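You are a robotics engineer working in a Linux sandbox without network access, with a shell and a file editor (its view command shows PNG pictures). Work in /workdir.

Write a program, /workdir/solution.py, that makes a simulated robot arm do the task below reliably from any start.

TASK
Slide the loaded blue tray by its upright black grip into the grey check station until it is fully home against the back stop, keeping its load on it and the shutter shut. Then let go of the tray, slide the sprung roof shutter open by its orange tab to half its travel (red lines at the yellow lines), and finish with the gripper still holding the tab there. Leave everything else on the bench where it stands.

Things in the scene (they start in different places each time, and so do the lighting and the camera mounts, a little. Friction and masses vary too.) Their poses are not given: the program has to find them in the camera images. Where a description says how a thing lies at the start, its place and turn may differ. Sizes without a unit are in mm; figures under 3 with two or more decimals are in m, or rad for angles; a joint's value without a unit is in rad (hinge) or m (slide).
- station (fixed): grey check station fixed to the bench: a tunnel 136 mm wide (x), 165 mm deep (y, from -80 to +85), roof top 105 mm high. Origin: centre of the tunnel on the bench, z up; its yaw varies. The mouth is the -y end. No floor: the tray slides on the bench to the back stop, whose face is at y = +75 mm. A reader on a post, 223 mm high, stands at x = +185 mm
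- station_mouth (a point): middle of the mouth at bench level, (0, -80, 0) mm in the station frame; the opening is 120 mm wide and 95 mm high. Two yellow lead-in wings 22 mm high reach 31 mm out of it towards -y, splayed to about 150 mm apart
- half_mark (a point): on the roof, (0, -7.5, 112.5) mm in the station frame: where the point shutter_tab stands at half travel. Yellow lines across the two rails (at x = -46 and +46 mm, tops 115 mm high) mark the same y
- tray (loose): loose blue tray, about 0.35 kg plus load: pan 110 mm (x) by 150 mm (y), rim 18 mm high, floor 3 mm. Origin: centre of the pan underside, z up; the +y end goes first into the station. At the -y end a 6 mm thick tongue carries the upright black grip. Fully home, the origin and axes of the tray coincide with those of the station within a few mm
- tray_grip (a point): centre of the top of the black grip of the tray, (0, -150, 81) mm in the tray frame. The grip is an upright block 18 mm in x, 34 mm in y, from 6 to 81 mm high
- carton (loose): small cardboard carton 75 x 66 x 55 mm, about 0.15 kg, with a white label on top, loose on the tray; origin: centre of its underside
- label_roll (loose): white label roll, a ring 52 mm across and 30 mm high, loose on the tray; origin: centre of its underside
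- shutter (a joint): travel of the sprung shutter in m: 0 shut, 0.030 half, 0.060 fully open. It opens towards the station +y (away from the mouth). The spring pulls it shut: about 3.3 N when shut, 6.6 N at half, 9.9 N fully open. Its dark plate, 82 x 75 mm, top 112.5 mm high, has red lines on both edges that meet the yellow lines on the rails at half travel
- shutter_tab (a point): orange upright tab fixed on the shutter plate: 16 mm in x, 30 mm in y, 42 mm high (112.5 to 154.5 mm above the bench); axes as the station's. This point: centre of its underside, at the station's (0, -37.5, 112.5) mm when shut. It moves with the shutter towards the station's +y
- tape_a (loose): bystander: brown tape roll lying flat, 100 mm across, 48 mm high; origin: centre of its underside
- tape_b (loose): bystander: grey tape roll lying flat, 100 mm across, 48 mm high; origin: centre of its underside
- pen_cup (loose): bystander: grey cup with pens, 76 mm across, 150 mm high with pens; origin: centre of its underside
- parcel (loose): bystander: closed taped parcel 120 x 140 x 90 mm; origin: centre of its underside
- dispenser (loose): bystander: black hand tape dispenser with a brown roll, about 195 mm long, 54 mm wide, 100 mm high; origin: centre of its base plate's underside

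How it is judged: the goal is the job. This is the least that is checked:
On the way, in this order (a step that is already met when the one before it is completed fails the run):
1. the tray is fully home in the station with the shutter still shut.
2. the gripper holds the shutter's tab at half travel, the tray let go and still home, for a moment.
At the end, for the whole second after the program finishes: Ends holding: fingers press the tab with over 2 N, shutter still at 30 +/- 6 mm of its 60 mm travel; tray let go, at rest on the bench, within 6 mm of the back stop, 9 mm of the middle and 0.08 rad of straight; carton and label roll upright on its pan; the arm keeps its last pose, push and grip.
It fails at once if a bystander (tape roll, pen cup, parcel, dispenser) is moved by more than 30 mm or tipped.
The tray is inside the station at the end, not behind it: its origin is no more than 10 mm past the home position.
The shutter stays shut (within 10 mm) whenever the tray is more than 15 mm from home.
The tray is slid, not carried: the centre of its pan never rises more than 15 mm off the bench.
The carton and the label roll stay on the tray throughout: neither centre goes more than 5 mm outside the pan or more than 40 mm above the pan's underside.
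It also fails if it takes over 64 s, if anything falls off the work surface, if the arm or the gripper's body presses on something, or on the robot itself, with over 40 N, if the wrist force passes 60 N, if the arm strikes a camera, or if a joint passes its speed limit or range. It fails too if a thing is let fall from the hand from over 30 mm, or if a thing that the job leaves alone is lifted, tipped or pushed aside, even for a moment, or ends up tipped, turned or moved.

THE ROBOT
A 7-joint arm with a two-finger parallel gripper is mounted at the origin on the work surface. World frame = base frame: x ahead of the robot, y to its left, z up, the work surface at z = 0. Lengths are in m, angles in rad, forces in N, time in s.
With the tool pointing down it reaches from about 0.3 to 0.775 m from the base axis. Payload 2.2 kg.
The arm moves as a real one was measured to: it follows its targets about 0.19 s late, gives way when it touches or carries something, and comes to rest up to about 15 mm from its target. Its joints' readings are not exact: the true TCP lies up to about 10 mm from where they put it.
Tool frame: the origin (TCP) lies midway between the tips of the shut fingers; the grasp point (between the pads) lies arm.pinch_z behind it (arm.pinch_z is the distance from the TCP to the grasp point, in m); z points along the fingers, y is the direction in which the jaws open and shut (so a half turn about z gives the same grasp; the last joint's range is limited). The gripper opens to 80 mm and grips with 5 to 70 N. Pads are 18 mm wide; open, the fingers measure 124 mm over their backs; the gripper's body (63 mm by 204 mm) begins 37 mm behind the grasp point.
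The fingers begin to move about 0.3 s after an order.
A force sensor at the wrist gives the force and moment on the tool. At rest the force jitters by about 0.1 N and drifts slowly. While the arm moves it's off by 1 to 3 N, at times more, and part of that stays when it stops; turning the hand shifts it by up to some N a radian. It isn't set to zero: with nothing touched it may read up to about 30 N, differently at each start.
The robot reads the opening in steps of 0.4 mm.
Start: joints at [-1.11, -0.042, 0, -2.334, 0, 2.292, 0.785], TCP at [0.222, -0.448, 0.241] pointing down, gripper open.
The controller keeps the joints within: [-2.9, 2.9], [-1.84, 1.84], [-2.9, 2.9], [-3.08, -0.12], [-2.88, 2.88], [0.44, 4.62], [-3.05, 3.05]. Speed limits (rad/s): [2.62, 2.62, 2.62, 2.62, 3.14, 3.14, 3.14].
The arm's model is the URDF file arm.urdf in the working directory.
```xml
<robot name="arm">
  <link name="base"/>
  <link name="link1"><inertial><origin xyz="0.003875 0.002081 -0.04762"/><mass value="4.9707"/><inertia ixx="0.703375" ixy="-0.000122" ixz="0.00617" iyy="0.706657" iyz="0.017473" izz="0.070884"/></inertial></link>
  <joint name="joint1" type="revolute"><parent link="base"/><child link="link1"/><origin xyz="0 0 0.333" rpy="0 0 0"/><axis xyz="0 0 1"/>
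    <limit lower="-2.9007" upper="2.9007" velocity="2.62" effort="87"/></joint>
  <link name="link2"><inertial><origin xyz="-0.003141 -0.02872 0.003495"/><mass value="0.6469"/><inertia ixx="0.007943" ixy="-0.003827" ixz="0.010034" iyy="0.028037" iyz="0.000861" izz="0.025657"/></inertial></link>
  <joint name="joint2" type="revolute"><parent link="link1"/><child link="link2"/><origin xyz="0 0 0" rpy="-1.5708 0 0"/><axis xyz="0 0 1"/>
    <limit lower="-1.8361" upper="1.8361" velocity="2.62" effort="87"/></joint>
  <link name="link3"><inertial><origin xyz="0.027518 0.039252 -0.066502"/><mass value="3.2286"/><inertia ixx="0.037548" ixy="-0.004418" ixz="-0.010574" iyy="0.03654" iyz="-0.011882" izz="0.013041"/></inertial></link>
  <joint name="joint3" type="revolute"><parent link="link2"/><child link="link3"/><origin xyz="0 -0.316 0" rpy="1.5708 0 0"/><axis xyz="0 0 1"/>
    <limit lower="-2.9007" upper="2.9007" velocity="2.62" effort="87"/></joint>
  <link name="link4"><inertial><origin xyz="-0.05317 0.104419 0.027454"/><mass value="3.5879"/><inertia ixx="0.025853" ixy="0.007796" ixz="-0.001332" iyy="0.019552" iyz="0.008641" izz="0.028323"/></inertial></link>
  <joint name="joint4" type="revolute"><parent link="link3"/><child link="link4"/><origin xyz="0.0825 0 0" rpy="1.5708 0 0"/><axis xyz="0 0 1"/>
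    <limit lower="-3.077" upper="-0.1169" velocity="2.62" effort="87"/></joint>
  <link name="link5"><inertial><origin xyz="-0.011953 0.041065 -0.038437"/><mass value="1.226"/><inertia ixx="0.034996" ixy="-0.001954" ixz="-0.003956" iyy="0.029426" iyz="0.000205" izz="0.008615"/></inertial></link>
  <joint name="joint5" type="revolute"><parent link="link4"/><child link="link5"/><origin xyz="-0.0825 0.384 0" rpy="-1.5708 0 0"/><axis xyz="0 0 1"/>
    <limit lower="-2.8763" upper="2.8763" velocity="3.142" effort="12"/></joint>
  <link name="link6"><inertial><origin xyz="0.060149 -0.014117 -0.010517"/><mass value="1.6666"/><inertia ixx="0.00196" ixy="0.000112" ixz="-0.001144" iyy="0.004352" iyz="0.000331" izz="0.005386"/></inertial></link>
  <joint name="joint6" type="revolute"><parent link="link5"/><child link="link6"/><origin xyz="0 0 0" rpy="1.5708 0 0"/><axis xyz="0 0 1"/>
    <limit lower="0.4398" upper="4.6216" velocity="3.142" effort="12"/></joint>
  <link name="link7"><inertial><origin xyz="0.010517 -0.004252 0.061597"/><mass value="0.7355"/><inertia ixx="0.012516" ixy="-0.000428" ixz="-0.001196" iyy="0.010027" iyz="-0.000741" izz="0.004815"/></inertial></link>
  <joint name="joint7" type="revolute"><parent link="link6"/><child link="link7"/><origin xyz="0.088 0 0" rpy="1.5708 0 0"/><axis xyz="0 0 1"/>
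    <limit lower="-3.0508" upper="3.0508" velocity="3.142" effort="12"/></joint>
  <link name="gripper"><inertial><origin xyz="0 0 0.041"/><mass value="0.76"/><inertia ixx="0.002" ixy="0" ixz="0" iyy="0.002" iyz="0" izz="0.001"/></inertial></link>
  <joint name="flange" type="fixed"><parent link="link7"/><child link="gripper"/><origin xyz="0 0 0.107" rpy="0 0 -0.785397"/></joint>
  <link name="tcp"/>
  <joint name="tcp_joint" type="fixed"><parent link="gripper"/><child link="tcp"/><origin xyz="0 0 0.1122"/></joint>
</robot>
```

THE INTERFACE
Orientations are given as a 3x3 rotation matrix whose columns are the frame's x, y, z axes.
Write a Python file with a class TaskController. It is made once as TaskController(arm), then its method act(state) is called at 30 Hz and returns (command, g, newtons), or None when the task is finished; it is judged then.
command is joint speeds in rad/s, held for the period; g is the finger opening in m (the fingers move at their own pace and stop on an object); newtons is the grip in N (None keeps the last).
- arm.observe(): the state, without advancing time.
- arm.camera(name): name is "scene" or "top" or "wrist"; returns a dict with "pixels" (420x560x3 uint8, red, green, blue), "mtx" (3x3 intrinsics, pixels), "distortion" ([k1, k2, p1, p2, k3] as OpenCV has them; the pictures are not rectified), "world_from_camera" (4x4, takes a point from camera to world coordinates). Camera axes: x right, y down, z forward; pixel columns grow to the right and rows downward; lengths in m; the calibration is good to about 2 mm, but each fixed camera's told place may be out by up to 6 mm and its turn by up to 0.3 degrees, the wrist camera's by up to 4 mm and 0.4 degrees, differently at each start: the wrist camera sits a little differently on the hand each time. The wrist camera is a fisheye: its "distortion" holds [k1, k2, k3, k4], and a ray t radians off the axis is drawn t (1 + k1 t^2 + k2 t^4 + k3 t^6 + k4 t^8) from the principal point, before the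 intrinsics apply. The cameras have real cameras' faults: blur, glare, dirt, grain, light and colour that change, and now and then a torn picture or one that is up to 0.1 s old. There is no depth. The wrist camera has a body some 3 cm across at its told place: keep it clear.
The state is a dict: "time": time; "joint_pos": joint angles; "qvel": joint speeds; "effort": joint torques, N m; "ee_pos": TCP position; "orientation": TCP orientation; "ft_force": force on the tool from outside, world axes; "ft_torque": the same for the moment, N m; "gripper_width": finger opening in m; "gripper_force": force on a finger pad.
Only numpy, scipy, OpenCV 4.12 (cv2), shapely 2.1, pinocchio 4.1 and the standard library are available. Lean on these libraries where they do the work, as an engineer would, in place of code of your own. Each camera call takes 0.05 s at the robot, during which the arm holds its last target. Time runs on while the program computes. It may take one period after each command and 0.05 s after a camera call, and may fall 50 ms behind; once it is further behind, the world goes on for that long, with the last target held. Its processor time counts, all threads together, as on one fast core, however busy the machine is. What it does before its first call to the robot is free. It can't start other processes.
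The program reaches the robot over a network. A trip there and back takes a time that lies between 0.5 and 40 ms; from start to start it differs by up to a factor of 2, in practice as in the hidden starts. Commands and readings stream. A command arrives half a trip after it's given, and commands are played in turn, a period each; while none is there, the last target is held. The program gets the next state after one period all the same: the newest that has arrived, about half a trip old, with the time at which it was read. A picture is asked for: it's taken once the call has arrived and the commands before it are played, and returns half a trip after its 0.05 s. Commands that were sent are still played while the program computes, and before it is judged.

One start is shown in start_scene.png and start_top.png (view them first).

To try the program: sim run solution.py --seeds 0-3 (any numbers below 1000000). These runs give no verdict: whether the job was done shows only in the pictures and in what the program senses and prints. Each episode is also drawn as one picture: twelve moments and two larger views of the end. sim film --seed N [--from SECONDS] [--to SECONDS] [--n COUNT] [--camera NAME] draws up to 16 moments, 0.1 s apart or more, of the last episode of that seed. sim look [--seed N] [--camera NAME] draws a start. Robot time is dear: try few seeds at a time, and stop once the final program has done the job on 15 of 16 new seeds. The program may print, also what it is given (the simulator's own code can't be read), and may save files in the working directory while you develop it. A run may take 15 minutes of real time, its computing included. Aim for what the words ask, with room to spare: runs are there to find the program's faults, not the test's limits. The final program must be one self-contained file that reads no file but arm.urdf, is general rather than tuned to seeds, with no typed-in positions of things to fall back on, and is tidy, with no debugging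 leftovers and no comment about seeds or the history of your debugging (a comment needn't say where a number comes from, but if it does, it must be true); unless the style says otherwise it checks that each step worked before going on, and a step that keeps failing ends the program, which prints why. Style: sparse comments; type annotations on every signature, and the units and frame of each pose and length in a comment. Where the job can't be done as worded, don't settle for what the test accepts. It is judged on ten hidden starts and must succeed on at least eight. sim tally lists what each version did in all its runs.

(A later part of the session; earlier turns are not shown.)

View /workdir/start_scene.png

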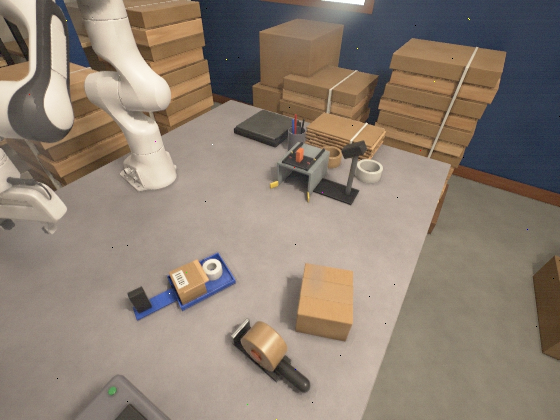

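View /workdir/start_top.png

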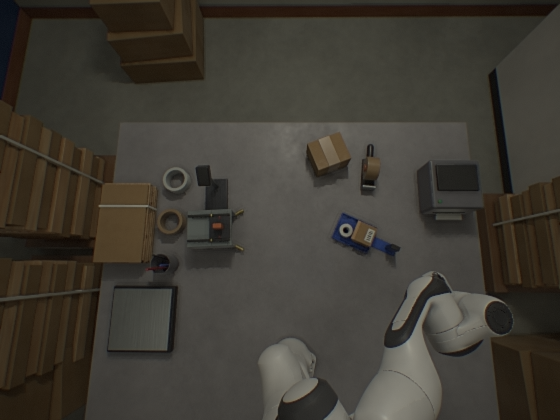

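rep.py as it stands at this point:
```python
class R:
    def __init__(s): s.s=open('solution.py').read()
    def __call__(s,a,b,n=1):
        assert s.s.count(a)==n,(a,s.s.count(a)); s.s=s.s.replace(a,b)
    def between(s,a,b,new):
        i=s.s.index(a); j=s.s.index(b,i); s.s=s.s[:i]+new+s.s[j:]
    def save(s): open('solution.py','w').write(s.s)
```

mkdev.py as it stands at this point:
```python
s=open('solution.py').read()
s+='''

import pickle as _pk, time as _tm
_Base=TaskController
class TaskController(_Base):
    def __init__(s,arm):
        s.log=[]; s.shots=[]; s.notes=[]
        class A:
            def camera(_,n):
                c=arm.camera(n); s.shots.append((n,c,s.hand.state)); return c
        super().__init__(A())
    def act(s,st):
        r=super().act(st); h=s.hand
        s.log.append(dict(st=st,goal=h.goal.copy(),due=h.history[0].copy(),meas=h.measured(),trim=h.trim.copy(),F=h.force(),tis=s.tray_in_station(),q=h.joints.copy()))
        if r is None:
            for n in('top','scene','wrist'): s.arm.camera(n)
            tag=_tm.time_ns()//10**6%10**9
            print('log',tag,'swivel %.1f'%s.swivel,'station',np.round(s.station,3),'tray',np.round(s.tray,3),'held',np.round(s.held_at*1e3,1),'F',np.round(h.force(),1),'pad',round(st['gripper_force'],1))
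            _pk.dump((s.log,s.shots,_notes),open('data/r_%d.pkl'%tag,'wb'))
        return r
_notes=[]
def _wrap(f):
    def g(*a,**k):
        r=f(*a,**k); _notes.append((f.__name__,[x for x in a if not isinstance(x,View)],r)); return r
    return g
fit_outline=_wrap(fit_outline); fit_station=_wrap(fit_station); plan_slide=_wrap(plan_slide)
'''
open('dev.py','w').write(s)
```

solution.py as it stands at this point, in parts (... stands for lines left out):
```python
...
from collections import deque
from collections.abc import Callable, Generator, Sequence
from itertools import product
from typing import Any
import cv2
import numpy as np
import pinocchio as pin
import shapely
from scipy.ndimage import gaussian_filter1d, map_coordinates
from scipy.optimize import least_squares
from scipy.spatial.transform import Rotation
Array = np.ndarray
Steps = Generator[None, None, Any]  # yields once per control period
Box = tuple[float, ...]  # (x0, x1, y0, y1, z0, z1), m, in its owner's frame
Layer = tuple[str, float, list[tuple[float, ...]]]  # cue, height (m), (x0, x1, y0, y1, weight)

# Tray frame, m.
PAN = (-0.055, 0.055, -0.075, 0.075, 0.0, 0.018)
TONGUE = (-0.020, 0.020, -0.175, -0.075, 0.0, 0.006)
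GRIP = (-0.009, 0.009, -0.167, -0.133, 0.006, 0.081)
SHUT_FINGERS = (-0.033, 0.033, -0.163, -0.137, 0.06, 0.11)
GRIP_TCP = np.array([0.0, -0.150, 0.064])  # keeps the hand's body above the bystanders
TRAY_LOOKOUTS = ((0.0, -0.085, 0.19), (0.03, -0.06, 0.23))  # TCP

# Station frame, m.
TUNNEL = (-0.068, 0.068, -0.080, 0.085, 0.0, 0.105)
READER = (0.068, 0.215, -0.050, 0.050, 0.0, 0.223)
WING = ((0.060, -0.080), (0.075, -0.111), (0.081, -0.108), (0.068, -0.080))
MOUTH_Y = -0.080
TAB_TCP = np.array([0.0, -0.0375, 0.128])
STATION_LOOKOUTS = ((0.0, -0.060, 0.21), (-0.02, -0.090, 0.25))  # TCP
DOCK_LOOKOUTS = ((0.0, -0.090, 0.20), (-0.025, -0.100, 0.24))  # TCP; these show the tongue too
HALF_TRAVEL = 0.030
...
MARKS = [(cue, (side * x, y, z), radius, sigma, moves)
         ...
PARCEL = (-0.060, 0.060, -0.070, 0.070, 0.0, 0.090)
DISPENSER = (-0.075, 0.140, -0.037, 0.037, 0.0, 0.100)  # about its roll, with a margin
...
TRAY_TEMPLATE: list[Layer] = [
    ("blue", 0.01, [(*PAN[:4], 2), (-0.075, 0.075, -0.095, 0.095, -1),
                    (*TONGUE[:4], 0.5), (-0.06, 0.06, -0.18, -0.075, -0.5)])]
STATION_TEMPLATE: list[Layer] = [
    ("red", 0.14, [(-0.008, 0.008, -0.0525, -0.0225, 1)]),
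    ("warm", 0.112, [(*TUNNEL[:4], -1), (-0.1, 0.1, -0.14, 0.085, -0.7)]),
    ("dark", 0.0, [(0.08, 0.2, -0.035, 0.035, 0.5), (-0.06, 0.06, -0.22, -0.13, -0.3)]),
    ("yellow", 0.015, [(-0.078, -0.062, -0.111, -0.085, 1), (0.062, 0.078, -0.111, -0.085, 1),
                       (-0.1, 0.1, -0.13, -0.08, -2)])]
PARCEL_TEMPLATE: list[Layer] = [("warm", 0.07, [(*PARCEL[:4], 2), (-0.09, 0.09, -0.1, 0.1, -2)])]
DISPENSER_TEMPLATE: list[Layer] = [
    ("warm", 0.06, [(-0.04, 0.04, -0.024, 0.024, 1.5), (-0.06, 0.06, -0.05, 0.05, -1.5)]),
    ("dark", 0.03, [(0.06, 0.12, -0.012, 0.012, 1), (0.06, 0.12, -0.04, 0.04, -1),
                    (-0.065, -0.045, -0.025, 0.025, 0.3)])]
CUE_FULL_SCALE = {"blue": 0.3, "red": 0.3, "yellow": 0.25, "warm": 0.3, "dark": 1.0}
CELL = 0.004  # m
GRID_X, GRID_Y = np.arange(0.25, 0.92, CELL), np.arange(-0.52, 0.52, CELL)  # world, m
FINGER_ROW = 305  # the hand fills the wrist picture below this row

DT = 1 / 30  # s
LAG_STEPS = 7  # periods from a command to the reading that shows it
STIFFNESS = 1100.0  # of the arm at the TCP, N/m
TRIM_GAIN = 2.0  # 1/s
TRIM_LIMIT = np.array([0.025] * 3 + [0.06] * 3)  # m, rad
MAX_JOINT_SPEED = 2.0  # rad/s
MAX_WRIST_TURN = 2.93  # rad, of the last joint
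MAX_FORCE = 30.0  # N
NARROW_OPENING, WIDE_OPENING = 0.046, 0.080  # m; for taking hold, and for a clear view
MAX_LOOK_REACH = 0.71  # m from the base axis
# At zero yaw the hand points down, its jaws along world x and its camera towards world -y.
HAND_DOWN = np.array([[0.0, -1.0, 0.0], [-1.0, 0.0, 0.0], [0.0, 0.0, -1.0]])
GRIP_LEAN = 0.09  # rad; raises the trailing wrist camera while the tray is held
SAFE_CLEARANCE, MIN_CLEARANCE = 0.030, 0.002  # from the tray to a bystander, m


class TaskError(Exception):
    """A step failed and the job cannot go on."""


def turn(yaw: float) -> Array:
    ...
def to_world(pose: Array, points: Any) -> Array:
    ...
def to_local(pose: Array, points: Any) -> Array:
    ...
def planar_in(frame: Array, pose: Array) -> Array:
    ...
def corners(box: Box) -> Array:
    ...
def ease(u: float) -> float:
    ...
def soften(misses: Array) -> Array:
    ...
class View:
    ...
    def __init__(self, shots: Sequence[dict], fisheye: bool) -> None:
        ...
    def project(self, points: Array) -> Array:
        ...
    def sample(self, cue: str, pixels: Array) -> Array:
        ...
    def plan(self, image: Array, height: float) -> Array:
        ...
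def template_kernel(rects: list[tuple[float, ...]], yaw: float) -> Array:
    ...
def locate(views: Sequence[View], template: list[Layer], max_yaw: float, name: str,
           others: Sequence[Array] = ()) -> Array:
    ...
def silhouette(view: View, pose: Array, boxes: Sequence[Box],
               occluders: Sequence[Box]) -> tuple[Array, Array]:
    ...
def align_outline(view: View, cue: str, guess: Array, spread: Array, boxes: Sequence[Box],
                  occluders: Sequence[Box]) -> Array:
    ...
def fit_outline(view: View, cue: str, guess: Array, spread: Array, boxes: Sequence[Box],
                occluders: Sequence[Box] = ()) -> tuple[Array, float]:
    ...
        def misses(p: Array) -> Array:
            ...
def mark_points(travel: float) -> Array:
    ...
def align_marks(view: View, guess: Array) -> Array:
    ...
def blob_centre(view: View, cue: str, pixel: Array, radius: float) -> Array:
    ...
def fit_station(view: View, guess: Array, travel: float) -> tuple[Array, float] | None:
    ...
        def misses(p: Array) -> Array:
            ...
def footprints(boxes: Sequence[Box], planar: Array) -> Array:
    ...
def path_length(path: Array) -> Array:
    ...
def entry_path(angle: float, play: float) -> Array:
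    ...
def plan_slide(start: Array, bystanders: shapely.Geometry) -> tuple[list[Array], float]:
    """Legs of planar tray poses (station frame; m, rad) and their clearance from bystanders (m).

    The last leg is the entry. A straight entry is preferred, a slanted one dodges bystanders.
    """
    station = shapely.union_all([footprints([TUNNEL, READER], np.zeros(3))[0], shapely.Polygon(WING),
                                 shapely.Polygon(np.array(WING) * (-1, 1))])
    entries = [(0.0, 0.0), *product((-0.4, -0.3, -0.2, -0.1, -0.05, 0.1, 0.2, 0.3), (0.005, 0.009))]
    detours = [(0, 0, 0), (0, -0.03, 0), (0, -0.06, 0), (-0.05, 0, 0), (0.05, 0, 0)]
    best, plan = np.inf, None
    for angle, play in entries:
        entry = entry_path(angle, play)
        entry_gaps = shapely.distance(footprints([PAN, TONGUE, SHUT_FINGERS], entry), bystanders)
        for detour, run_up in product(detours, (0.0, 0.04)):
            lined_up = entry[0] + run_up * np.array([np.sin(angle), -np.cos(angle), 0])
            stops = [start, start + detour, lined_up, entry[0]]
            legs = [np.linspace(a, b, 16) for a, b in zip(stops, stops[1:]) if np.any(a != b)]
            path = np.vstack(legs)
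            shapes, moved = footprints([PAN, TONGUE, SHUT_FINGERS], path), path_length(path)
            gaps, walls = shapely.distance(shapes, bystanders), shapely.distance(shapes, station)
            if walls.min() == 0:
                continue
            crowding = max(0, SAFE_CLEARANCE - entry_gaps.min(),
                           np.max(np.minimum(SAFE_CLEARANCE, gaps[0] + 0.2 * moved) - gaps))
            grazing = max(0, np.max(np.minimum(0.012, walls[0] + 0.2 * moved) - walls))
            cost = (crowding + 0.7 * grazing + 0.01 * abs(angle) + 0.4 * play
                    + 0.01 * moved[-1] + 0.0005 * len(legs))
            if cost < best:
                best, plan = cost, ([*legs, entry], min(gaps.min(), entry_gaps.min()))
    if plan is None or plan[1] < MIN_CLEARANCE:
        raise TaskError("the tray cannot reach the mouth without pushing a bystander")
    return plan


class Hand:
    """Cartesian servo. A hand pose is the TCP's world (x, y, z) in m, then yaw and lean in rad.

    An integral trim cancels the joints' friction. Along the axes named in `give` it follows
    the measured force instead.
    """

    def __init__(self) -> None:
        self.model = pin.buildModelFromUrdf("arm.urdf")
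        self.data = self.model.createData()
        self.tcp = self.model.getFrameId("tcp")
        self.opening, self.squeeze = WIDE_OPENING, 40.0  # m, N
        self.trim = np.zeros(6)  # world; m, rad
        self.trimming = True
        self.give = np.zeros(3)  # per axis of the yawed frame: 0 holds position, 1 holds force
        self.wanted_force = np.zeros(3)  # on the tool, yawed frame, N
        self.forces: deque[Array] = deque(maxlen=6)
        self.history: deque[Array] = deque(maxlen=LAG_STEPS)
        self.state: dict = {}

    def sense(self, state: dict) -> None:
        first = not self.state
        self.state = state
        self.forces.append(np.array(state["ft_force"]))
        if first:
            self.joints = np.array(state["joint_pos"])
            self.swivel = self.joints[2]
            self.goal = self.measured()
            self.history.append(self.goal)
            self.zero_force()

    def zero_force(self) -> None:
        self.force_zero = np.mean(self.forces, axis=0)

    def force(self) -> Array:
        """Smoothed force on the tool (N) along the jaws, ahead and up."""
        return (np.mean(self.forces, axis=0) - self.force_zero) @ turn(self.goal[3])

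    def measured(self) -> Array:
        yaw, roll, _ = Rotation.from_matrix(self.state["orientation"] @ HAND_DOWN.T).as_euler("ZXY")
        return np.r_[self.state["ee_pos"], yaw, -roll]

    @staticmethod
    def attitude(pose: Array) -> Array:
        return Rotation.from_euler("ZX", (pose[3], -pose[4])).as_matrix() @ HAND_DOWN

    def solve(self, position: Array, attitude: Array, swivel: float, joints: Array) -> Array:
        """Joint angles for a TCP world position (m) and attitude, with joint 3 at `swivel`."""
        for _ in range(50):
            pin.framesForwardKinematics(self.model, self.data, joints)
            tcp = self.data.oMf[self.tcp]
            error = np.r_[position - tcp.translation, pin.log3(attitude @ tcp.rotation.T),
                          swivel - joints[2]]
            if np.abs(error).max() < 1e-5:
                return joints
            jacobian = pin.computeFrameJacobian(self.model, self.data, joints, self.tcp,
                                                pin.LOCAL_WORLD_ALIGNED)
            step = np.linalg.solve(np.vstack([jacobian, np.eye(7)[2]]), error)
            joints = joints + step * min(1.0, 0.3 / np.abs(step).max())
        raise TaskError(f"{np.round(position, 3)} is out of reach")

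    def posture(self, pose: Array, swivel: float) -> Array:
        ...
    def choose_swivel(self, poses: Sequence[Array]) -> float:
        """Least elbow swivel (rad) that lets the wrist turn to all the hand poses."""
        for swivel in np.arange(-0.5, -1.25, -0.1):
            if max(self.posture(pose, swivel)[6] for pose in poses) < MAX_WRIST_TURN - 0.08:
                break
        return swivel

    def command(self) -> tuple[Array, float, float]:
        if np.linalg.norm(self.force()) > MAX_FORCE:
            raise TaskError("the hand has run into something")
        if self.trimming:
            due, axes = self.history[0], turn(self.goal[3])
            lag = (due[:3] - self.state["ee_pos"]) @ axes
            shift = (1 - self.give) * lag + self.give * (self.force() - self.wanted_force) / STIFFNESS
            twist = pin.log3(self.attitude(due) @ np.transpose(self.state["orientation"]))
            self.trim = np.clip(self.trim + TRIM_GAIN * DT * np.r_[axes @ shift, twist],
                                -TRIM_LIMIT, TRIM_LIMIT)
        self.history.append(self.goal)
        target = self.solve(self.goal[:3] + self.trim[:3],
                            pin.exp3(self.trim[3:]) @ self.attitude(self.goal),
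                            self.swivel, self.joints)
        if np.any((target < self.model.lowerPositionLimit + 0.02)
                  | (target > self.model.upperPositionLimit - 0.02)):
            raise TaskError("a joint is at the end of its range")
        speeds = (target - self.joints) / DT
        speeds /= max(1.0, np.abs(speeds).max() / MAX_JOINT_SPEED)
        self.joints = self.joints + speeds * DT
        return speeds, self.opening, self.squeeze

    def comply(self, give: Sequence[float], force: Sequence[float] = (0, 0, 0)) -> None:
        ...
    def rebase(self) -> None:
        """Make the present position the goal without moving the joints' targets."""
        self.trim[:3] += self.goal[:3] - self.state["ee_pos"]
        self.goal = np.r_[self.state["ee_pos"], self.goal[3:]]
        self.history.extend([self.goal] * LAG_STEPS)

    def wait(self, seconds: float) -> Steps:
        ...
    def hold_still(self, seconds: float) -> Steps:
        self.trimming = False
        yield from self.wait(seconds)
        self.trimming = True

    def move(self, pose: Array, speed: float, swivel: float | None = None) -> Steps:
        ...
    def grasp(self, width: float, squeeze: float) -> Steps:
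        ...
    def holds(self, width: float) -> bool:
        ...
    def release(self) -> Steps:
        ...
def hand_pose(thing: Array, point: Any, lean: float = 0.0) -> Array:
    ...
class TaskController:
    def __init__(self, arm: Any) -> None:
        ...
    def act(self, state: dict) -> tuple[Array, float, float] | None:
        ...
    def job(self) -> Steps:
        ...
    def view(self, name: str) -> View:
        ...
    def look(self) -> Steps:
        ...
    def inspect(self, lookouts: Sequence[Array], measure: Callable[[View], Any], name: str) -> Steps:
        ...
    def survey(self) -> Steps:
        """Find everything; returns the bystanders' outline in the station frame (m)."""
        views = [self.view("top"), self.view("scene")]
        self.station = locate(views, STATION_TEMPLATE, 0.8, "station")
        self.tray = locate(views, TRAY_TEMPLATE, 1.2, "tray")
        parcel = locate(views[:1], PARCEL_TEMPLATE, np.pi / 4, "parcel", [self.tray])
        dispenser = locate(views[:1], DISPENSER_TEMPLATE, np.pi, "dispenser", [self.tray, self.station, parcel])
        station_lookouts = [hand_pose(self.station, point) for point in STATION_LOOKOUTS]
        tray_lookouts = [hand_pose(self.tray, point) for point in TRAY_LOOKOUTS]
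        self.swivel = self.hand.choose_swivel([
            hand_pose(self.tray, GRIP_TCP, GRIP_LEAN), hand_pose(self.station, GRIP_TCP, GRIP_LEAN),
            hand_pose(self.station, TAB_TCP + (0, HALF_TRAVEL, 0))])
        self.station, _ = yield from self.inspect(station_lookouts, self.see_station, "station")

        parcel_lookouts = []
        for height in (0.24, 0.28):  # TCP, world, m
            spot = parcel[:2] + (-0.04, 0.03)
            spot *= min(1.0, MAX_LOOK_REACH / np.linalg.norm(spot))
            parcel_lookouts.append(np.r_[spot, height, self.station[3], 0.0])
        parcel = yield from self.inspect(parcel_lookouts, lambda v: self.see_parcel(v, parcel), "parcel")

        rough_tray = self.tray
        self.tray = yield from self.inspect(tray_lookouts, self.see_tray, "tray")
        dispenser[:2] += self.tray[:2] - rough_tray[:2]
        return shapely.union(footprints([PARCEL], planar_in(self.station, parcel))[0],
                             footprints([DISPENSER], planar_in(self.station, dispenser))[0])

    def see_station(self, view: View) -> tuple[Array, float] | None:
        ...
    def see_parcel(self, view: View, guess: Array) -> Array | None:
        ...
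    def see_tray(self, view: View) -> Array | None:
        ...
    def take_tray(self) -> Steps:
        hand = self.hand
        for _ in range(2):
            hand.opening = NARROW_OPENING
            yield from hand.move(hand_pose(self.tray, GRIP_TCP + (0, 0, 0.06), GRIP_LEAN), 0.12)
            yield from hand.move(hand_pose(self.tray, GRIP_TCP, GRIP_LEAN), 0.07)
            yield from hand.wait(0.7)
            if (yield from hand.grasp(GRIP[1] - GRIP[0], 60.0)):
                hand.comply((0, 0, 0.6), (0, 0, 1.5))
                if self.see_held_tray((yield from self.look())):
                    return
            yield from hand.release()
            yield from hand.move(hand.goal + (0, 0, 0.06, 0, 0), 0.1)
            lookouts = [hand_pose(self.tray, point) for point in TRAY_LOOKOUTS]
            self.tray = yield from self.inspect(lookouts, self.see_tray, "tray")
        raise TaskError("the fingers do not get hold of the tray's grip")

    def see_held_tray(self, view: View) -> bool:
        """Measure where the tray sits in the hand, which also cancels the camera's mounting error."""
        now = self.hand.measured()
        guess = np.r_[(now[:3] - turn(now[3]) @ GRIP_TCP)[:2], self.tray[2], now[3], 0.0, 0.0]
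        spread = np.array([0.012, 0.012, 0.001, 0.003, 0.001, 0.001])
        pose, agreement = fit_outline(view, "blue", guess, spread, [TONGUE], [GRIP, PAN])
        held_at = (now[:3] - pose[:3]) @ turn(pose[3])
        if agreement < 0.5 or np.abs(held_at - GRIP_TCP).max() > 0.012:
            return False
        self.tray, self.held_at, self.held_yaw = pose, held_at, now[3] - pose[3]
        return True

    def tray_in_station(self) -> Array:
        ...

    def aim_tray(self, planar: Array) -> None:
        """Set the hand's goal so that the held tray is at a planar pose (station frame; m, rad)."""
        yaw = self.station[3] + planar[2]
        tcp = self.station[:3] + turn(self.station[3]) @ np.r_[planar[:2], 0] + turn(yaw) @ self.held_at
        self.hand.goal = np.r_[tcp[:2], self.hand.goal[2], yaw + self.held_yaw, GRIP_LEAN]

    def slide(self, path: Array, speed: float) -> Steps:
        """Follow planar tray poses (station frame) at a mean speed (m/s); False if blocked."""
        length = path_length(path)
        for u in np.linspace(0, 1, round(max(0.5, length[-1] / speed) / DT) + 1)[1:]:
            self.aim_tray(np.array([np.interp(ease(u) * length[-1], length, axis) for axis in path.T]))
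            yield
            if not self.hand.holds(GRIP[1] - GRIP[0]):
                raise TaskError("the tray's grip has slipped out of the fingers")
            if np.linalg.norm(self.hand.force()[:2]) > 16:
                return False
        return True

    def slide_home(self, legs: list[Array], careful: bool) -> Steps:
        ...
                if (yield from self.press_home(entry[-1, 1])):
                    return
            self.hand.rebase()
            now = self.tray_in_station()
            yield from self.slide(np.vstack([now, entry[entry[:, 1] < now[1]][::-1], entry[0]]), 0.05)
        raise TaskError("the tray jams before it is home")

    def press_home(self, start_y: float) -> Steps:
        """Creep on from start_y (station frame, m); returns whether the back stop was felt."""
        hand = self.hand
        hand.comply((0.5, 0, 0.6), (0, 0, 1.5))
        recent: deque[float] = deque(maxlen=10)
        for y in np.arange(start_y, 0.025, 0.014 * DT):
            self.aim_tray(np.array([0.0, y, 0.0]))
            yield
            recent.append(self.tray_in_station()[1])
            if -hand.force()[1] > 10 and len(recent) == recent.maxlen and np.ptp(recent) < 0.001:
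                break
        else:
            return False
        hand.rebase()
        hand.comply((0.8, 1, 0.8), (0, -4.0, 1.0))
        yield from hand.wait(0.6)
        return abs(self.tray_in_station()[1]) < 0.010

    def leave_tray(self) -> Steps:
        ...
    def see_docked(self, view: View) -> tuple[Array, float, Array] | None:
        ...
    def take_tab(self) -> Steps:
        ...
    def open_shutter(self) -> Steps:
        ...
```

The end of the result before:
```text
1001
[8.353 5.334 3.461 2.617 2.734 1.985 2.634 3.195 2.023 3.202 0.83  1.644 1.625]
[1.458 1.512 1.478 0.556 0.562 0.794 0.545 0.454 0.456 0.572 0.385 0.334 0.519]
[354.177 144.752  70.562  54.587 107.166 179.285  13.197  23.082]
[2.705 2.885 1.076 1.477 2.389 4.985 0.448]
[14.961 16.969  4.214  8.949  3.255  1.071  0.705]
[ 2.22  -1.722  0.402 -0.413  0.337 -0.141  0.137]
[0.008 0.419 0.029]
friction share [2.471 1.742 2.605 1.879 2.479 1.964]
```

```bash
cd /workdir; python3 - <<'E'
from rep import R
rep=R()
rep('LAG_STEPS = 7','LAG_STEPS = 6')
rep('''TRIM_GAIN =''','''# Empirical model of how far the joints trail their targets.
SERVO_JOINT_GAINS = np.diag([350.0, 145, 70, 55, 107, 180, 13])  # N m/rad
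SERVO_TCP_GAINS = np.diag([750.0] * 3 + [23.0] * 3)  # N/m, N m/rad
DRY_FRICTION = np.array([2.4, 2.6, 1.0, 1.35, 2.15, 4.5, 0.4])  # N m
VISCOUS_FRICTION = np.array([15.0, 17, 4, 9, 3, 1, 0.7])  # N m s/rad
FRICTION_REVERSAL = 0.0015  # rad of joint travel
TRIM_GAIN =''')
rep('''    An integral trim cancels the joints' friction. Along the axes named in `give` it follows
    the measured force instead.''','''    The joints' friction is fed forward and an integral trim removes the remaining error.
    Along the axes named in `give` the trim follows the measured force instead.''')
rep('''        self.trimming = True
        self.give''','''        self.trimming = True
        self.drag = np.zeros(7)  # direction of each joint's friction, -1 to 1
        self.give''')
rep('''            self.joints = np.array(state["joint_pos"])
''','''            self.joints = self.nominal = np.array(state["joint_pos"])  # as sent, and as meant
''')
rep('''    def command(self)''','''    def friction_lead(self) -> Array:
        """How far (rad) the joints' targets must lead in order to follow the goal."""
        nominal = self.solve(self.goal[:3], self.attitude(self.goal), self.swivel, self.nominal)
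        step, self.nominal = nominal - self.nominal, nominal
        self.drag += (np.sign(step) - self.drag) * np.minimum(np.abs(step) / FRICTION_REVERSAL, 0.4)
        jacobian = self.jacobian(nominal)
        return np.linalg.solve(SERVO_JOINT_GAINS + jacobian.T @ SERVO_TCP_GAINS @ jacobian,
                               DRY_FRICTION * self.drag + VISCOUS_FRICTION * step / DT)

    def command(self)''')
rep('''    def solve(self''','''    def jacobian(self, joints: Array) -> Array:
        return pin.computeFrameJacobian(self.model, self.data, joints, self.tcp, pin.LOCAL_WORLD_ALIGNED)

    def solve(self''')
rep('''            jacobian = pin.computeFrameJacobian(self.model, self.data, joints, self.tcp,
                                                pin.LOCAL_WORLD_ALIGNED)
            step = np.linalg.solve(np.vstack([jacobian, np.eye(7)[2]]), error)''','''            step = np.linalg.solve(np.vstack([self.jacobian(joints), np.eye(7)[2]]), error)''')
rep('''                            self.swivel, self.joints)
''','''                            self.swivel, self.nominal) + self.friction_lead()
''')
rep('''        self.history.extend([self.goal] * LAG_STEPS)
''','''        self.history.extend([self.goal] * LAG_STEPS)
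        self.nominal = self.solve(self.goal[:3], self.attitude(self.goal), self.swivel, self.nominal)
''')
rep('np.array([0.012, 0.012, 0.001, 0.003, 0.001, 0.001])','np.array([0.012, 0.012, 0.002, 0.06, 0.002, 0.002])')
rep('''        """Measure where the tray sits in the hand, which also cancels the camera's mounting error."""''','''        """Measure how the tray sits in the hand, as the pads do not square it fully.

        Steering by this measurement also cancels the camera's mounting error.
        """''')
rep('''        if agreement < 0.5 or np.abs(held_at - GRIP_TCP).max() > 0.012:''','''        if agreement < 0.5 or np.any(np.abs(held_at - GRIP_TCP) > (0.008, 0.012, 0.015)):''')
rep.between('    def slide(self','    def press_home','''    def slide(self, path: Array, speed: float, max_force: float = 14.0) -> Steps:
        """Follow planar tray poses (station frame) at a mean speed (m/s); False if blocked."""
        length = path_length(path)
        for u in np.linspace(0, 1, round(max(0.5, length[-1] / speed) / DT) + 1)[1:]:
            self.aim_tray(np.array([np.interp(ease(u) * length[-1], length, axis) for axis in path.T]))
            yield
            if not self.hand.holds(GRIP[1] - GRIP[0]):
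                raise TaskError("the tray's grip has slipped out of the fingers")
            if np.linalg.norm(self.hand.force()[:2]) > max_force:
                return False
        return True

    def slide_home(self, legs: list[Array], careful: bool) -> Steps:
        hand = self.hand
        *approach, entry = legs
        for leg in approach:
            if not (yield from self.slide(leg, 0.05 if careful else 0.07)):
                raise TaskError("the tray is blocked on its way to the station")
        if not self.see_held_tray((yield from self.look())):
            raise TaskError("the tray has shifted in the fingers")
        dodge = np.zeros(3)  # planar, station frame
        for _ in range(3):
            self.aim_tray(entry[0] + dodge)
            yield from hand.wait(0.7)
            if (yield from self.enter(entry + dodge, careful)):
                return
            # A caught corner twists the hand towards its own side.
            dodge[0] += 0.004 * np.sign(hand.twist())
            print("The tray caught on the station; backing off.")
            hand.rebase()
            hand.comply((0, 0, 0.6), PRESS_DOWN)
            now = self.tray_in_station()
            way_back = np.vstack([now, entry[entry[:, 1] < now[1]][::-1], entry[0]])
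            yield from self.slide(way_back, 0.04, MAX_FORCE)
        raise TaskError("the tray jams before it is home")

    def enter(self, entry: Array, careful: bool) -> Steps:
        """Follow the entry, slowly until the nose is inside; returns whether the tray got home."""
        inside = np.searchsorted(entry[:, 1], MOUTH_Y - PAN[3] + 0.025)
        if not (yield from self.slide(entry[:inside + 1], 0.025, 10.0)):
            return False
        self.hand.comply((0.25, 0, 0.6), PRESS_DOWN)
        if not (yield from self.slide(entry[inside:], 0.025 if careful else 0.045)):
            return False
        return (yield from self.press_home(entry[-1]))

''')
rep('''    def press_home(self, start_y: float) -> Steps:
        """Creep on from start_y (station frame, m); returns whether the back stop was felt."""''','''    def press_home(self, start: Array) -> Steps:
        """Creep on from a planar pose (station frame); returns whether the back stop was felt."""''')
rep('np.arange(start_y, 0.025','np.arange(start[1], 0.025')
rep('np.array([0.0, y, 0.0])','np.array([start[0], y, 0.0])')
rep('hand.comply((0.5, 0, 0.6), (0, 0, 1.5))','hand.comply((0.5, 0, 0.6), PRESS_DOWN)')
rep('hand.comply((0, 0, 0.6), (0, 0, 1.5))','hand.comply((0, 0, 0.6), PRESS_DOWN)')
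rep('''        yield from hand.wait(0.6)
        return abs''','''        yield from hand.wait(1.0)
        return abs''')
rep('SAFE_CLEARANCE, MIN','PRESS_DOWN = (0.0, 0.0, 1.5)  # N on the tool; keeps the held tray on the bench\nSAFE_CLEARANCE, MIN')
rep('''        self.forces.append(np.array(state["ft_force"]))''','''        self.wrenches.append(np.r_[state["ft_force"], state["ft_torque"]])''')
rep('self.forces: deque','self.wrenches: deque')
rep('self.force_zero = np.mean(self.forces, axis=0)','self.wrench_zero = np.mean(self.wrenches, axis=0)')
rep('''        return (np.mean(self.forces, axis=0) - self.force_zero) @ turn(self.goal[3])
''','''        return (np.mean(self.wrenches, axis=0) - self.wrench_zero)[:3] @ turn(self.goal[3])

    def twist(self) -> float:
        """Smoothed moment on the tool (N m) about the world's z axis."""
        return (np.mean(self.wrenches, axis=0) - self.wrench_zero)[5]
''')
rep('TRAY_LOOKOUTS = ((0.0, -0.085, 0.19), (0.03, -0.06, 0.23))','TRAY_LOOKOUTS = ((0.0, -0.095, 0.21), (0.03, -0.08, 0.25))')
rep('spot = parcel[:2] + (-0.04, 0.03)','spot = parcel[:2] + (-0.04, 0.01)')
rep('''            spot *= min(1.0, MAX_LOOK_REACH / np.linalg.norm(spot))
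            parcel_lookouts.append(np.r_[spot, height, self.station[3], 0.0])''','''            spot *= min(1.0, MAX_LOOK_REACH / np.linalg.norm(spot))
            parcel_lookouts.append(np.r_[spot, height, 0.0, 0.0])''')
rep.save()
E
sed -i 's/round(st\[.gripper_force.\],1))/round(st["gripper_force"],1),"hyaw %.3f"%s.held_yaw)/' mkdev.py; python3 mkdev.py; sim run dev.py --seeds 2; sim run dev.py --seeds 43
```

```text
seed 2: ran (37.61 s, 0.82 s of it while the program computed)
  peaks (forces smoothed over 0.04 s; joint_speed as a share of its limit): {'wrist_N': 13.35, 'joint_speed': 0.54}
  printed:
    Sliding in at 0.00 rad, 108 mm from bystanders.
    Tray -2.4 mm short of home, 0.4 mm off the middle, 0.003 rad off straight; shutter at -0.3 mm.
    Shutter at 29.5 mm.
    Done: the tray is home and the shutter is held at half travel.
    log 223539637 swivel -0.5 station [ 0.501  0.254  0.007 -0.237 -0.006 -0.007] tray [ 0.452  0.051  0.006 -0.241 -0.     0.   ] held [  -0.9 -150.2   63. ] F [ 0.  -7.1 -0.3] pad 39.9 hyaw -0.009
seed 2 drawn, picture: /workdir/pics/film_7_2.png
1 run
seed 43: ran (9.33 s, 0.92 s of it while the program computed)
  peaks (forces smoothed over 0.04 s; joint_speed as a share of its limit): {'wrist_N': 2.91, 'joint_speed': 0.46}
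  printed:
    Stopped: the tray cannot reach the mouth without pushing a bystander.
    log 223553400 swivel -0.5 station [ 0.635  0.077  0.005  0.216 -0.003 -0.005] tray [ 0.522 -0.32   0.009 -0.267 -0.    -0.001] held [   0. -150.   64.] F [-0.   0.   0.1] pad 0.0 hyaw 0.000
seed 43 drawn, picture: /workdir/pics/film_8_43.png
1 run
```

```bash
cd /workdir; python3 v7.py 223553400; cp m2.png m2a.png; python3 v7.py 223539637; cat > t8.py <<'E'
import pickle,sys,numpy as np, solution as S
from solution import *
S.MIN_CLEARANCE=-1
log,shots,notes=pickle.load(open(f'data/r_{sys.argv[1]}.pkl','rb'))
st=notes[0][2][0]; pa=max(notes[1:3],key=lambda n:n[2][1])[2][0]
fp=footprints([PARCEL],planar_in(st,pa))[0]; print(shapely.get_coordinates(fp).round(3))
for a in (-.2,-.3,-.4):
  for pl in(.005,.009,.010,.011):
    e=entry_path(a,pl); f=footprints([PAN,TONGUE,SHUT_FINGERS],e); g=shapely.distance(f,fp); ov=shapely.area(shapely.intersection(f,fp)); print(a,pl,g.min().round(4),e[g==g.min(),1].round(3),ov.max()*1e6)
E
python3 t8.py 223553400
```

View /workdir/m.png

View /workdir/m2a.png

```text
fit_station (array([ 0.6355,  0.0766,  0.0051,  0.2158, -0.0026, -0.0046]), np.float64(-0.0003735992435079914))
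fit_outline (array([ 0.758 , -0.1448,  0.0106, -0.0736,  0.    , -0.005 ]), np.float64(0.9795918367346939))
fit_outline (array([ 0.7666, -0.1552,  0.003 ,  1.4968,  0.0048, -0.0001]), np.float64(0.5))
fit_outline (array([ 0.5217, -0.3199,  0.0085, -0.2671, -0.0003, -0.0013]), np.float64(1.0))
fit_station (array([ 0.501 ,  0.2542,  0.0069, -0.2382, -0.0024, -0.0037]), np.float64(0.00014756808944137783))
fit_outline (array([ 0.7375, -0.1479,  0.0078,  0.2533, -0.0015, -0.0035]), np.float64(1.0))
fit_outline (array([ 0.7488, -0.1549,  0.0043,  1.8263,  0.0002,  0.0002]), np.float64(0.4696969696969697))
fit_outline (array([ 0.4713, -0.1553,  0.0076, -0.4937,  0.    , -0.0007]), np.float64(1.0))
plan_slide (array([ 0.  , -0.21,  0.  ]), np.float64(0.10848898215665295))
fit_outline (array([ 0.472 , -0.1557,  0.0069, -0.4784, -0.    ,  0.0001]), np.float64(1.0))
plan_slide (array([ 0.  , -0.21,  0.  ]), np.float64(0.10826184849978766))
fit_outline (array([ 0.4522,  0.0508,  0.0056, -0.2411, -0.    ,  0.0002]), np.float64(1.0))
fit_station (array([ 0.5008,  0.2538,  0.0071, -0.2367, -0.0059, -0.007 ]), np.float64(-0.00026895074427204016))
fit_outline (array([ 0.5017,  0.256 ,  0.0074, -0.2339, -0.0059, -0.007 ]), np.float64(1.0))
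fit_station (array([ 0.5015,  0.2545,  0.0065, -0.236 , -0.0066, -0.0113]), np.float64(0.029521817597735558))
[[ 0.11  -0.327]
 [ 0.15  -0.193]
 [ 0.035 -0.158]
 [-0.005 -0.292]
 [ 0.11  -0.327]]
-0.2 0.005 0.0 [-0.209 -0.204 -0.199 -0.194 -0.189 -0.184 -0.179 -0.174 -0.169 -0.164
 -0.159 -0.154 -0.149 -0.144 -0.139 -0.134 -0.129 -0.124 -0.119 -0.114
 -0.11  -0.105 -0.1   -0.095 -0.09  -0.085 -0.08  -0.075 -0.07  -0.065
 -0.06  -0.055 -0.05  -0.045 -0.04  -0.035 -0.03  -0.025 -0.02  -0.015] 1713.4233254761236
-0.2 0.009 0.0 [-0.209 -0.204 -0.199 -0.194 -0.189 -0.184 -0.179 -0.174 -0.169 -0.164
 -0.159 -0.154 -0.149 -0.144 -0.139 -0.134 -0.129 -0.124 -0.119 -0.114
 -0.109 -0.104 -0.099 -0.094 -0.089 -0.084 -0.079 -0.075 -0.07  -0.065
 -0.06  -0.05  -0.045 -0.04  -0.035 -0.03  -0.025 -0.02  -0.015] 1713.4233254761236
-0.2 0.01 0.0 [-0.209 -0.204 -0.199 -0.194 -0.189 -0.184 -0.179 -0.174 -0.169 -0.164
 -0.159 -0.154 -0.149 -0.144 -0.139 -0.134 -0.129 -0.124 -0.119 -0.114
 -0.109 -0.104 -0.099 -0.094 -0.089 -0.084 -0.079 -0.045 -0.04  -0.035
 -0.03  -0.025 -0.02  -0.015] 1713.4233254761236
-0.2 0.011 0.0 [-0.209 -0.204 -0.199 -0.194 -0.189 -0.184 -0.179 -0.174 -0.169 -0.164
 -0.159 -0.154 -0.149 -0.144 -0.139 -0.134 -0.129 -0.124 -0.119 -0.114
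 -0.109 -0.104 -0.099 -0.094 -0.089 -0.084 -0.079 -0.04  -0.035 -0.03
 -0.025 -0.02  -0.015] 1713.4233254761236
-0.3 0.005 0.0 [-0.207 -0.202 -0.197 -0.192 -0.187 -0.182 -0.177 -0.172 -0.167 -0.162
 -0.157 -0.152 -0.147 -0.133 -0.129 -0.124 -0.119 -0.114 -0.11  -0.105
 -0.1   -0.095 -0.09  -0.085 -0.08  -0.075 -0.07  -0.065 -0.06  -0.055
 -0.05  -0.045 -0.04  -0.035 -0.03  -0.025 -0.02  -0.015] 560.5536043319995
-0.3 0.009 0.0 [-0.207 -0.202 -0.197 -0.192 -0.187 -0.182 -0.177 -0.172 -0.167 -0.162
 -0.157 -0.152 -0.147 -0.118 -0.113 -0.109 -0.104 -0.099 -0.094 -0.089
 -0.084 -0.079 -0.075 -0.07  -0.065 -0.06  -0.05  -0.045 -0.04  -0.035
 -0.03  -0.025 -0.02  -0.015] 139.6582481189912
-0.3 0.01 0.0 [-0.207 -0.202 -0.197 -0.192 -0.187 -0.182 -0.177 -0.172 -0.167 -0.162
 -0.157 -0.152 -0.147 -0.113 -0.108 -0.104 -0.099 -0.094 -0.089 -0.084
 -0.079 -0.045 -0.04  -0.035 -0.03  -0.025 -0.02  -0.015] 94.40410261251247
-0.3 0.011 0.0 [-0.207 -0.202 -0.197 -0.192 -0.187 -0.182 -0.177 -0.172 -0.167 -0.162
 -0.157 -0.152 -0.147 -0.108 -0.103 -0.099 -0.094 -0.089 -0.084 -0.079
 -0.04  -0.035 -0.03  -0.025 -0.02  -0.015] 58.48560247757655
-0.4 0.005 0.0 [-0.133 -0.129 -0.124 -0.119 -0.114 -0.11  -0.105 -0.1   -0.095 -0.09
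 -0.085 -0.08  -0.075 -0.07  -0.065 -0.06  -0.055 -0.05  -0.045 -0.04
 -0.035 -0.03  -0.025 -0.02  -0.015] 560.5536043319995
-0.4 0.009 0.0 [-0.118 -0.113 -0.109 -0.104 -0.099 -0.094 -0.089 -0.084 -0.079 -0.075
 -0.07  -0.065 -0.06  -0.05  -0.045 -0.04  -0.035 -0.03  -0.025 -0.02
 -0.015] 139.6582481189912
-0.4 0.01 0.0 [-0.113 -0.108 -0.104 -0.099 -0.094 -0.089 -0.084 -0.079 -0.045 -0.04
 -0.035 -0.03  -0.025 -0.02  -0.015] 94.40410261251247
-0.4 0.011 0.0 [-0.108 -0.103 -0.099 -0.094 -0.089 -0.084 -0.079 -0.04  -0.035 -0.03
 -0.025 -0.02  -0.015] 58.48560247757655
```

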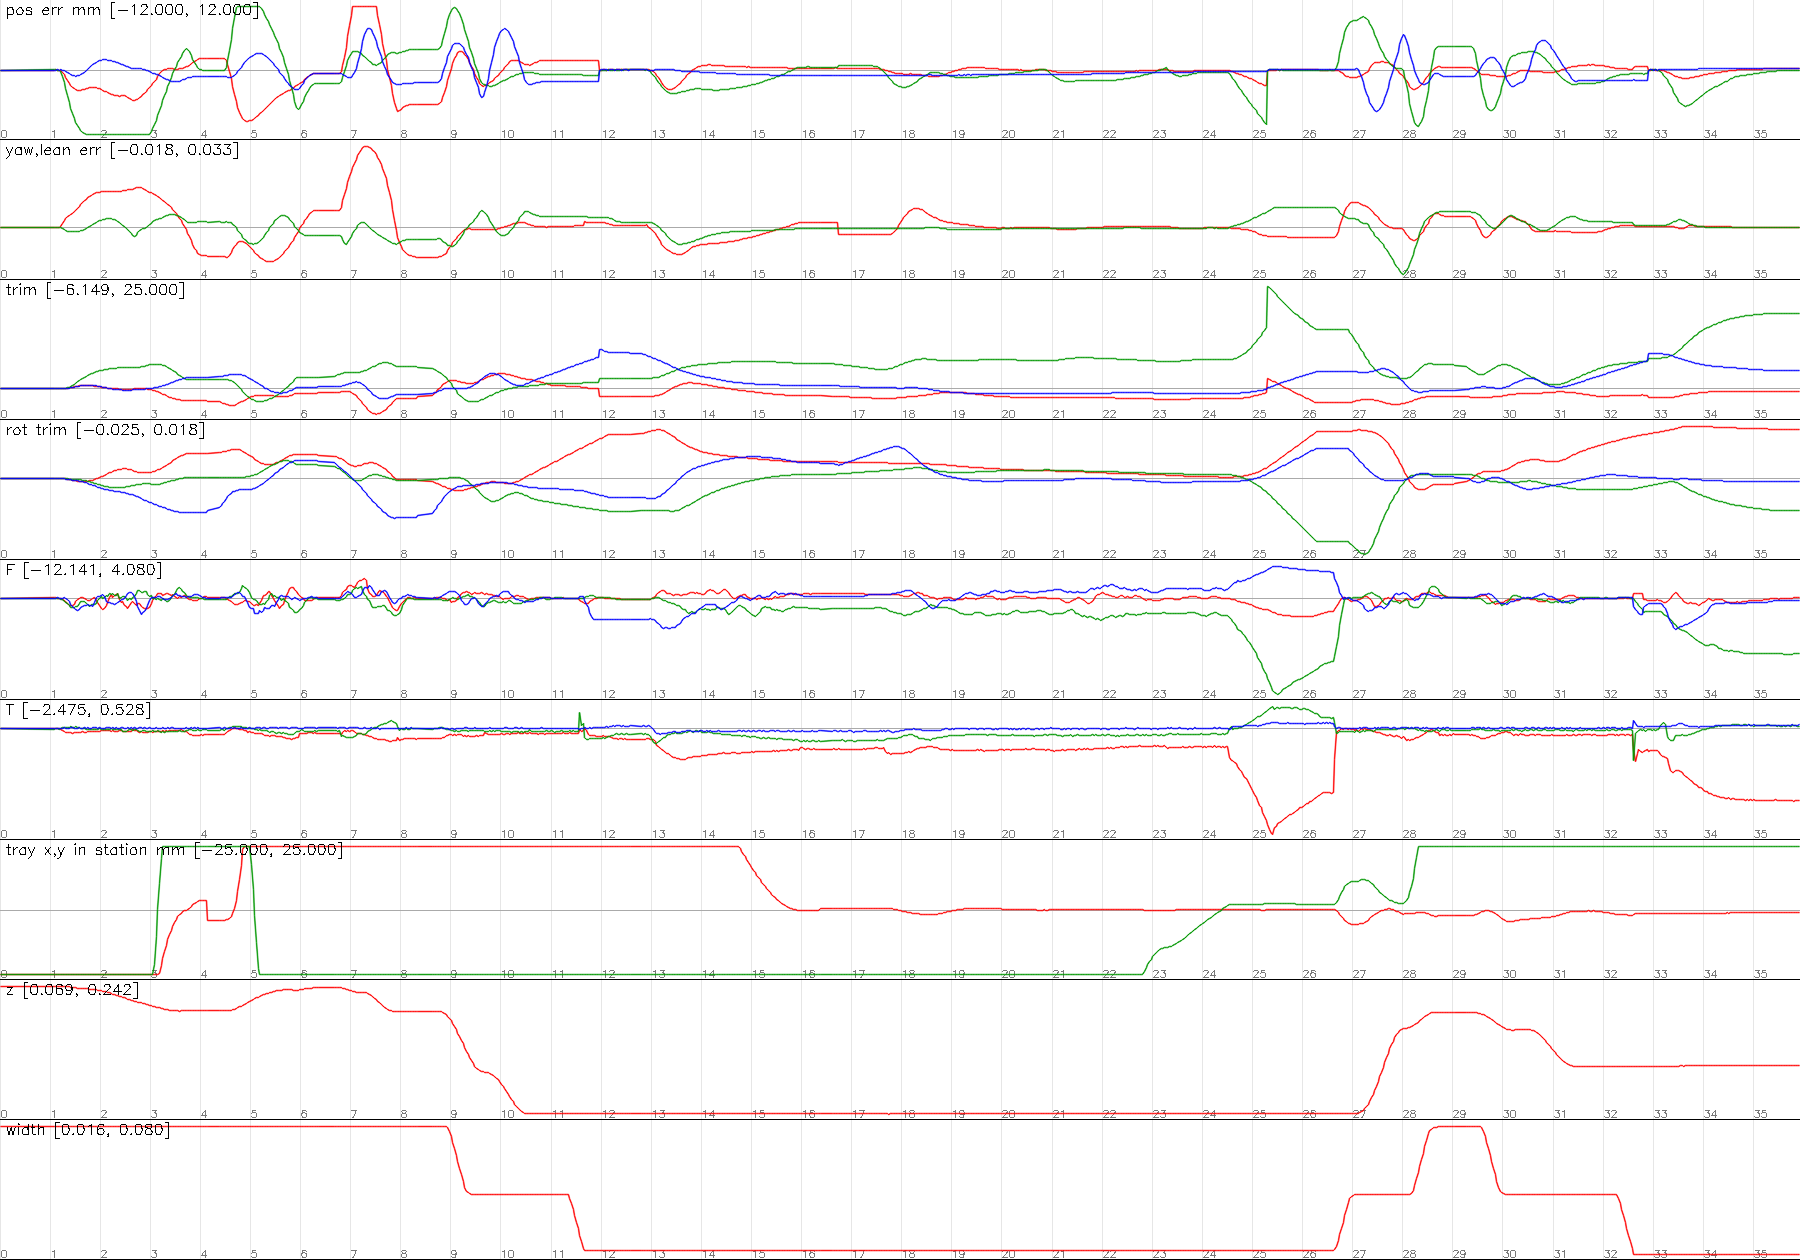

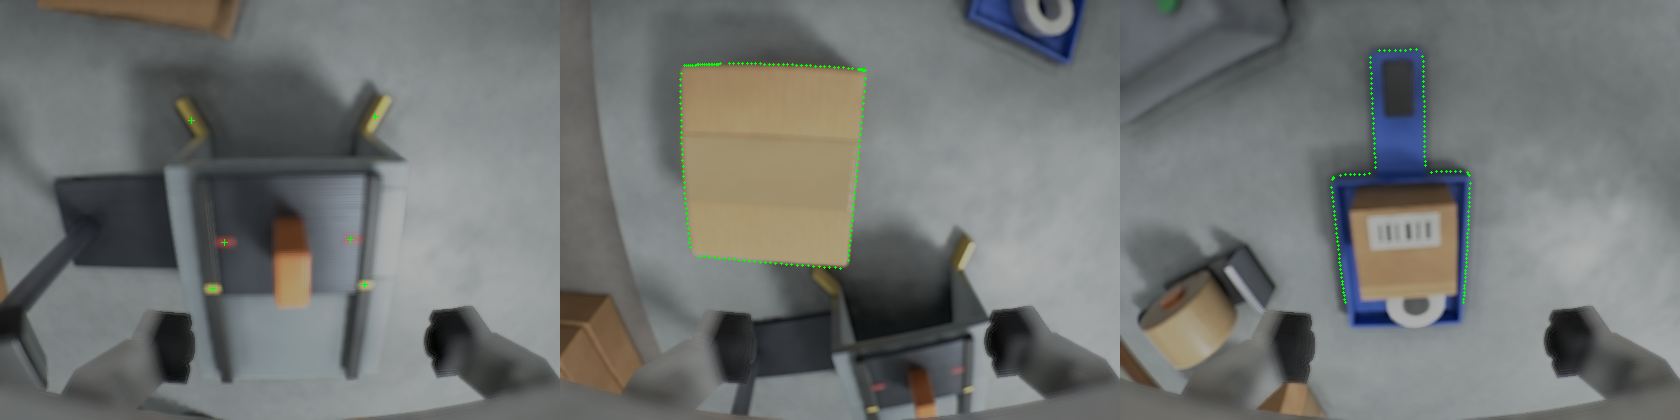

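```bash
cd /workdir; for s in 37 39 31 21; do sim run dev.py --seeds $s | grep -v '^1 run' & done; wait
```

```text
seed 39: ran (37.33 s, 0.9 s of it while the program computed)
  peaks (forces smoothed over 0.04 s; joint_speed as a share of its limit): {'wrist_N': 13.06, 'joint_speed': 0.49}
  printed:
    Sliding in at 0.00 rad, 70 mm from bystanders.
    Tray 1.9 mm short of home, 0.2 mm off the middle, 0.001 rad off straight; shutter at -0.5 mm.
    Shutter at 29.3 mm.
    Done: the tray is home and the shutter is held at half travel.
    log 223622273 swivel -0.5 station [ 0.588  0.131  0.004 -0.095 -0.005 -0.005] tray [ 0.569 -0.077  0.008 -0.092 -0.    -0.   ] held [   0.3 -151.3   65.2] F [-0.  -7.2 -0.8] pad 39.9 hyaw -0.009
seed 39 drawn, picture: /workdir/pics/film_11_39.png
seed 31: ran (37.52 s, 0.88 s of it while the program computed)
  peaks (forces smoothed over 0.04 s; joint_speed as a share of its limit): {'wrist_N': 12.32, 'joint_speed': 0.52}
  printed:
    Sliding in at 0.00 rad, 28 mm from bystanders.
    Tray 1.6 mm short of home, 2.6 mm off the middle, -0.002 rad off straight; shutter at -0.4 mm.
    Shutter at 29.5 mm.
    Done: the tray is home and the shutter is held at half travel.
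    log 223622705 swivel -0.5 station [ 0.512  0.161  0.003 -0.008 -0.004 -0.004] tray [ 0.51  -0.048  0.011 -0.002 -0.     0.   ] held [   1.4 -151.1   61. ] F [-0.1 -7.  -0.6] pad 39.9 hyaw -0.009
seed 31 drawn, picture: /workdir/pics/film_10_31.png
seed 21: ran (36.72 s, 0.9 s of it while the program computed)
  peaks (forces smoothed over 0.04 s; joint_speed as a share of its limit): {'wrist_N': 13.27, 'joint_speed': 0.53}
  printed:
    Sliding in at 0.00 rad, 113 mm from bystanders.
    Tray 1.3 mm short of home, 2.7 mm off the middle, -0.010 rad off straight; shutter at -0.5 mm.
    Shutter at 29.4 mm.
    Done: the tray is home and the shutter is held at half travel.
    log 223623796 swivel -0.5 station [ 0.505  0.22   0.005 -0.227 -0.001 -0.   ] tray [ 0.458  0.016  0.007 -0.23  -0.     0.   ] held [  -1.  -152.4   64.7] F [ 0.1 -6.7 -0.2] pad 39.9 hyaw -0.015
seed 21 drawn, picture: /workdir/pics/film_12_21.png
seed 37: ran (45.23 s, 0.86 s of it while the program computed)
  peaks (forces smoothed over 0.04 s; joint_speed as a share of its limit): {'wrist_N': 12.47, 'joint_speed': 0.47}
  printed:
    Sliding in at -0.20 rad, 9 mm from bystanders.
    Tray 1.1 mm short of home, 2.1 mm off the middle, -0.026 rad off straight; shutter at 0.2 mm.
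    Stopped: the red lines could not be seen to meet the yellow ones.
    log 223632323 swivel -0.5 station [ 0.613  0.079  0.004  0.151  0.001 -0.001] tray [ 0.621 -0.13   0.011 -0.061 -0.    -0.   ] held [  -2.5 -151.8   60.9] F [ 2.2 -7.4 -1.4] pad 39.9 hyaw -0.012
seed 37 drawn, picture: /workdir/pics/film_9_37.png
```

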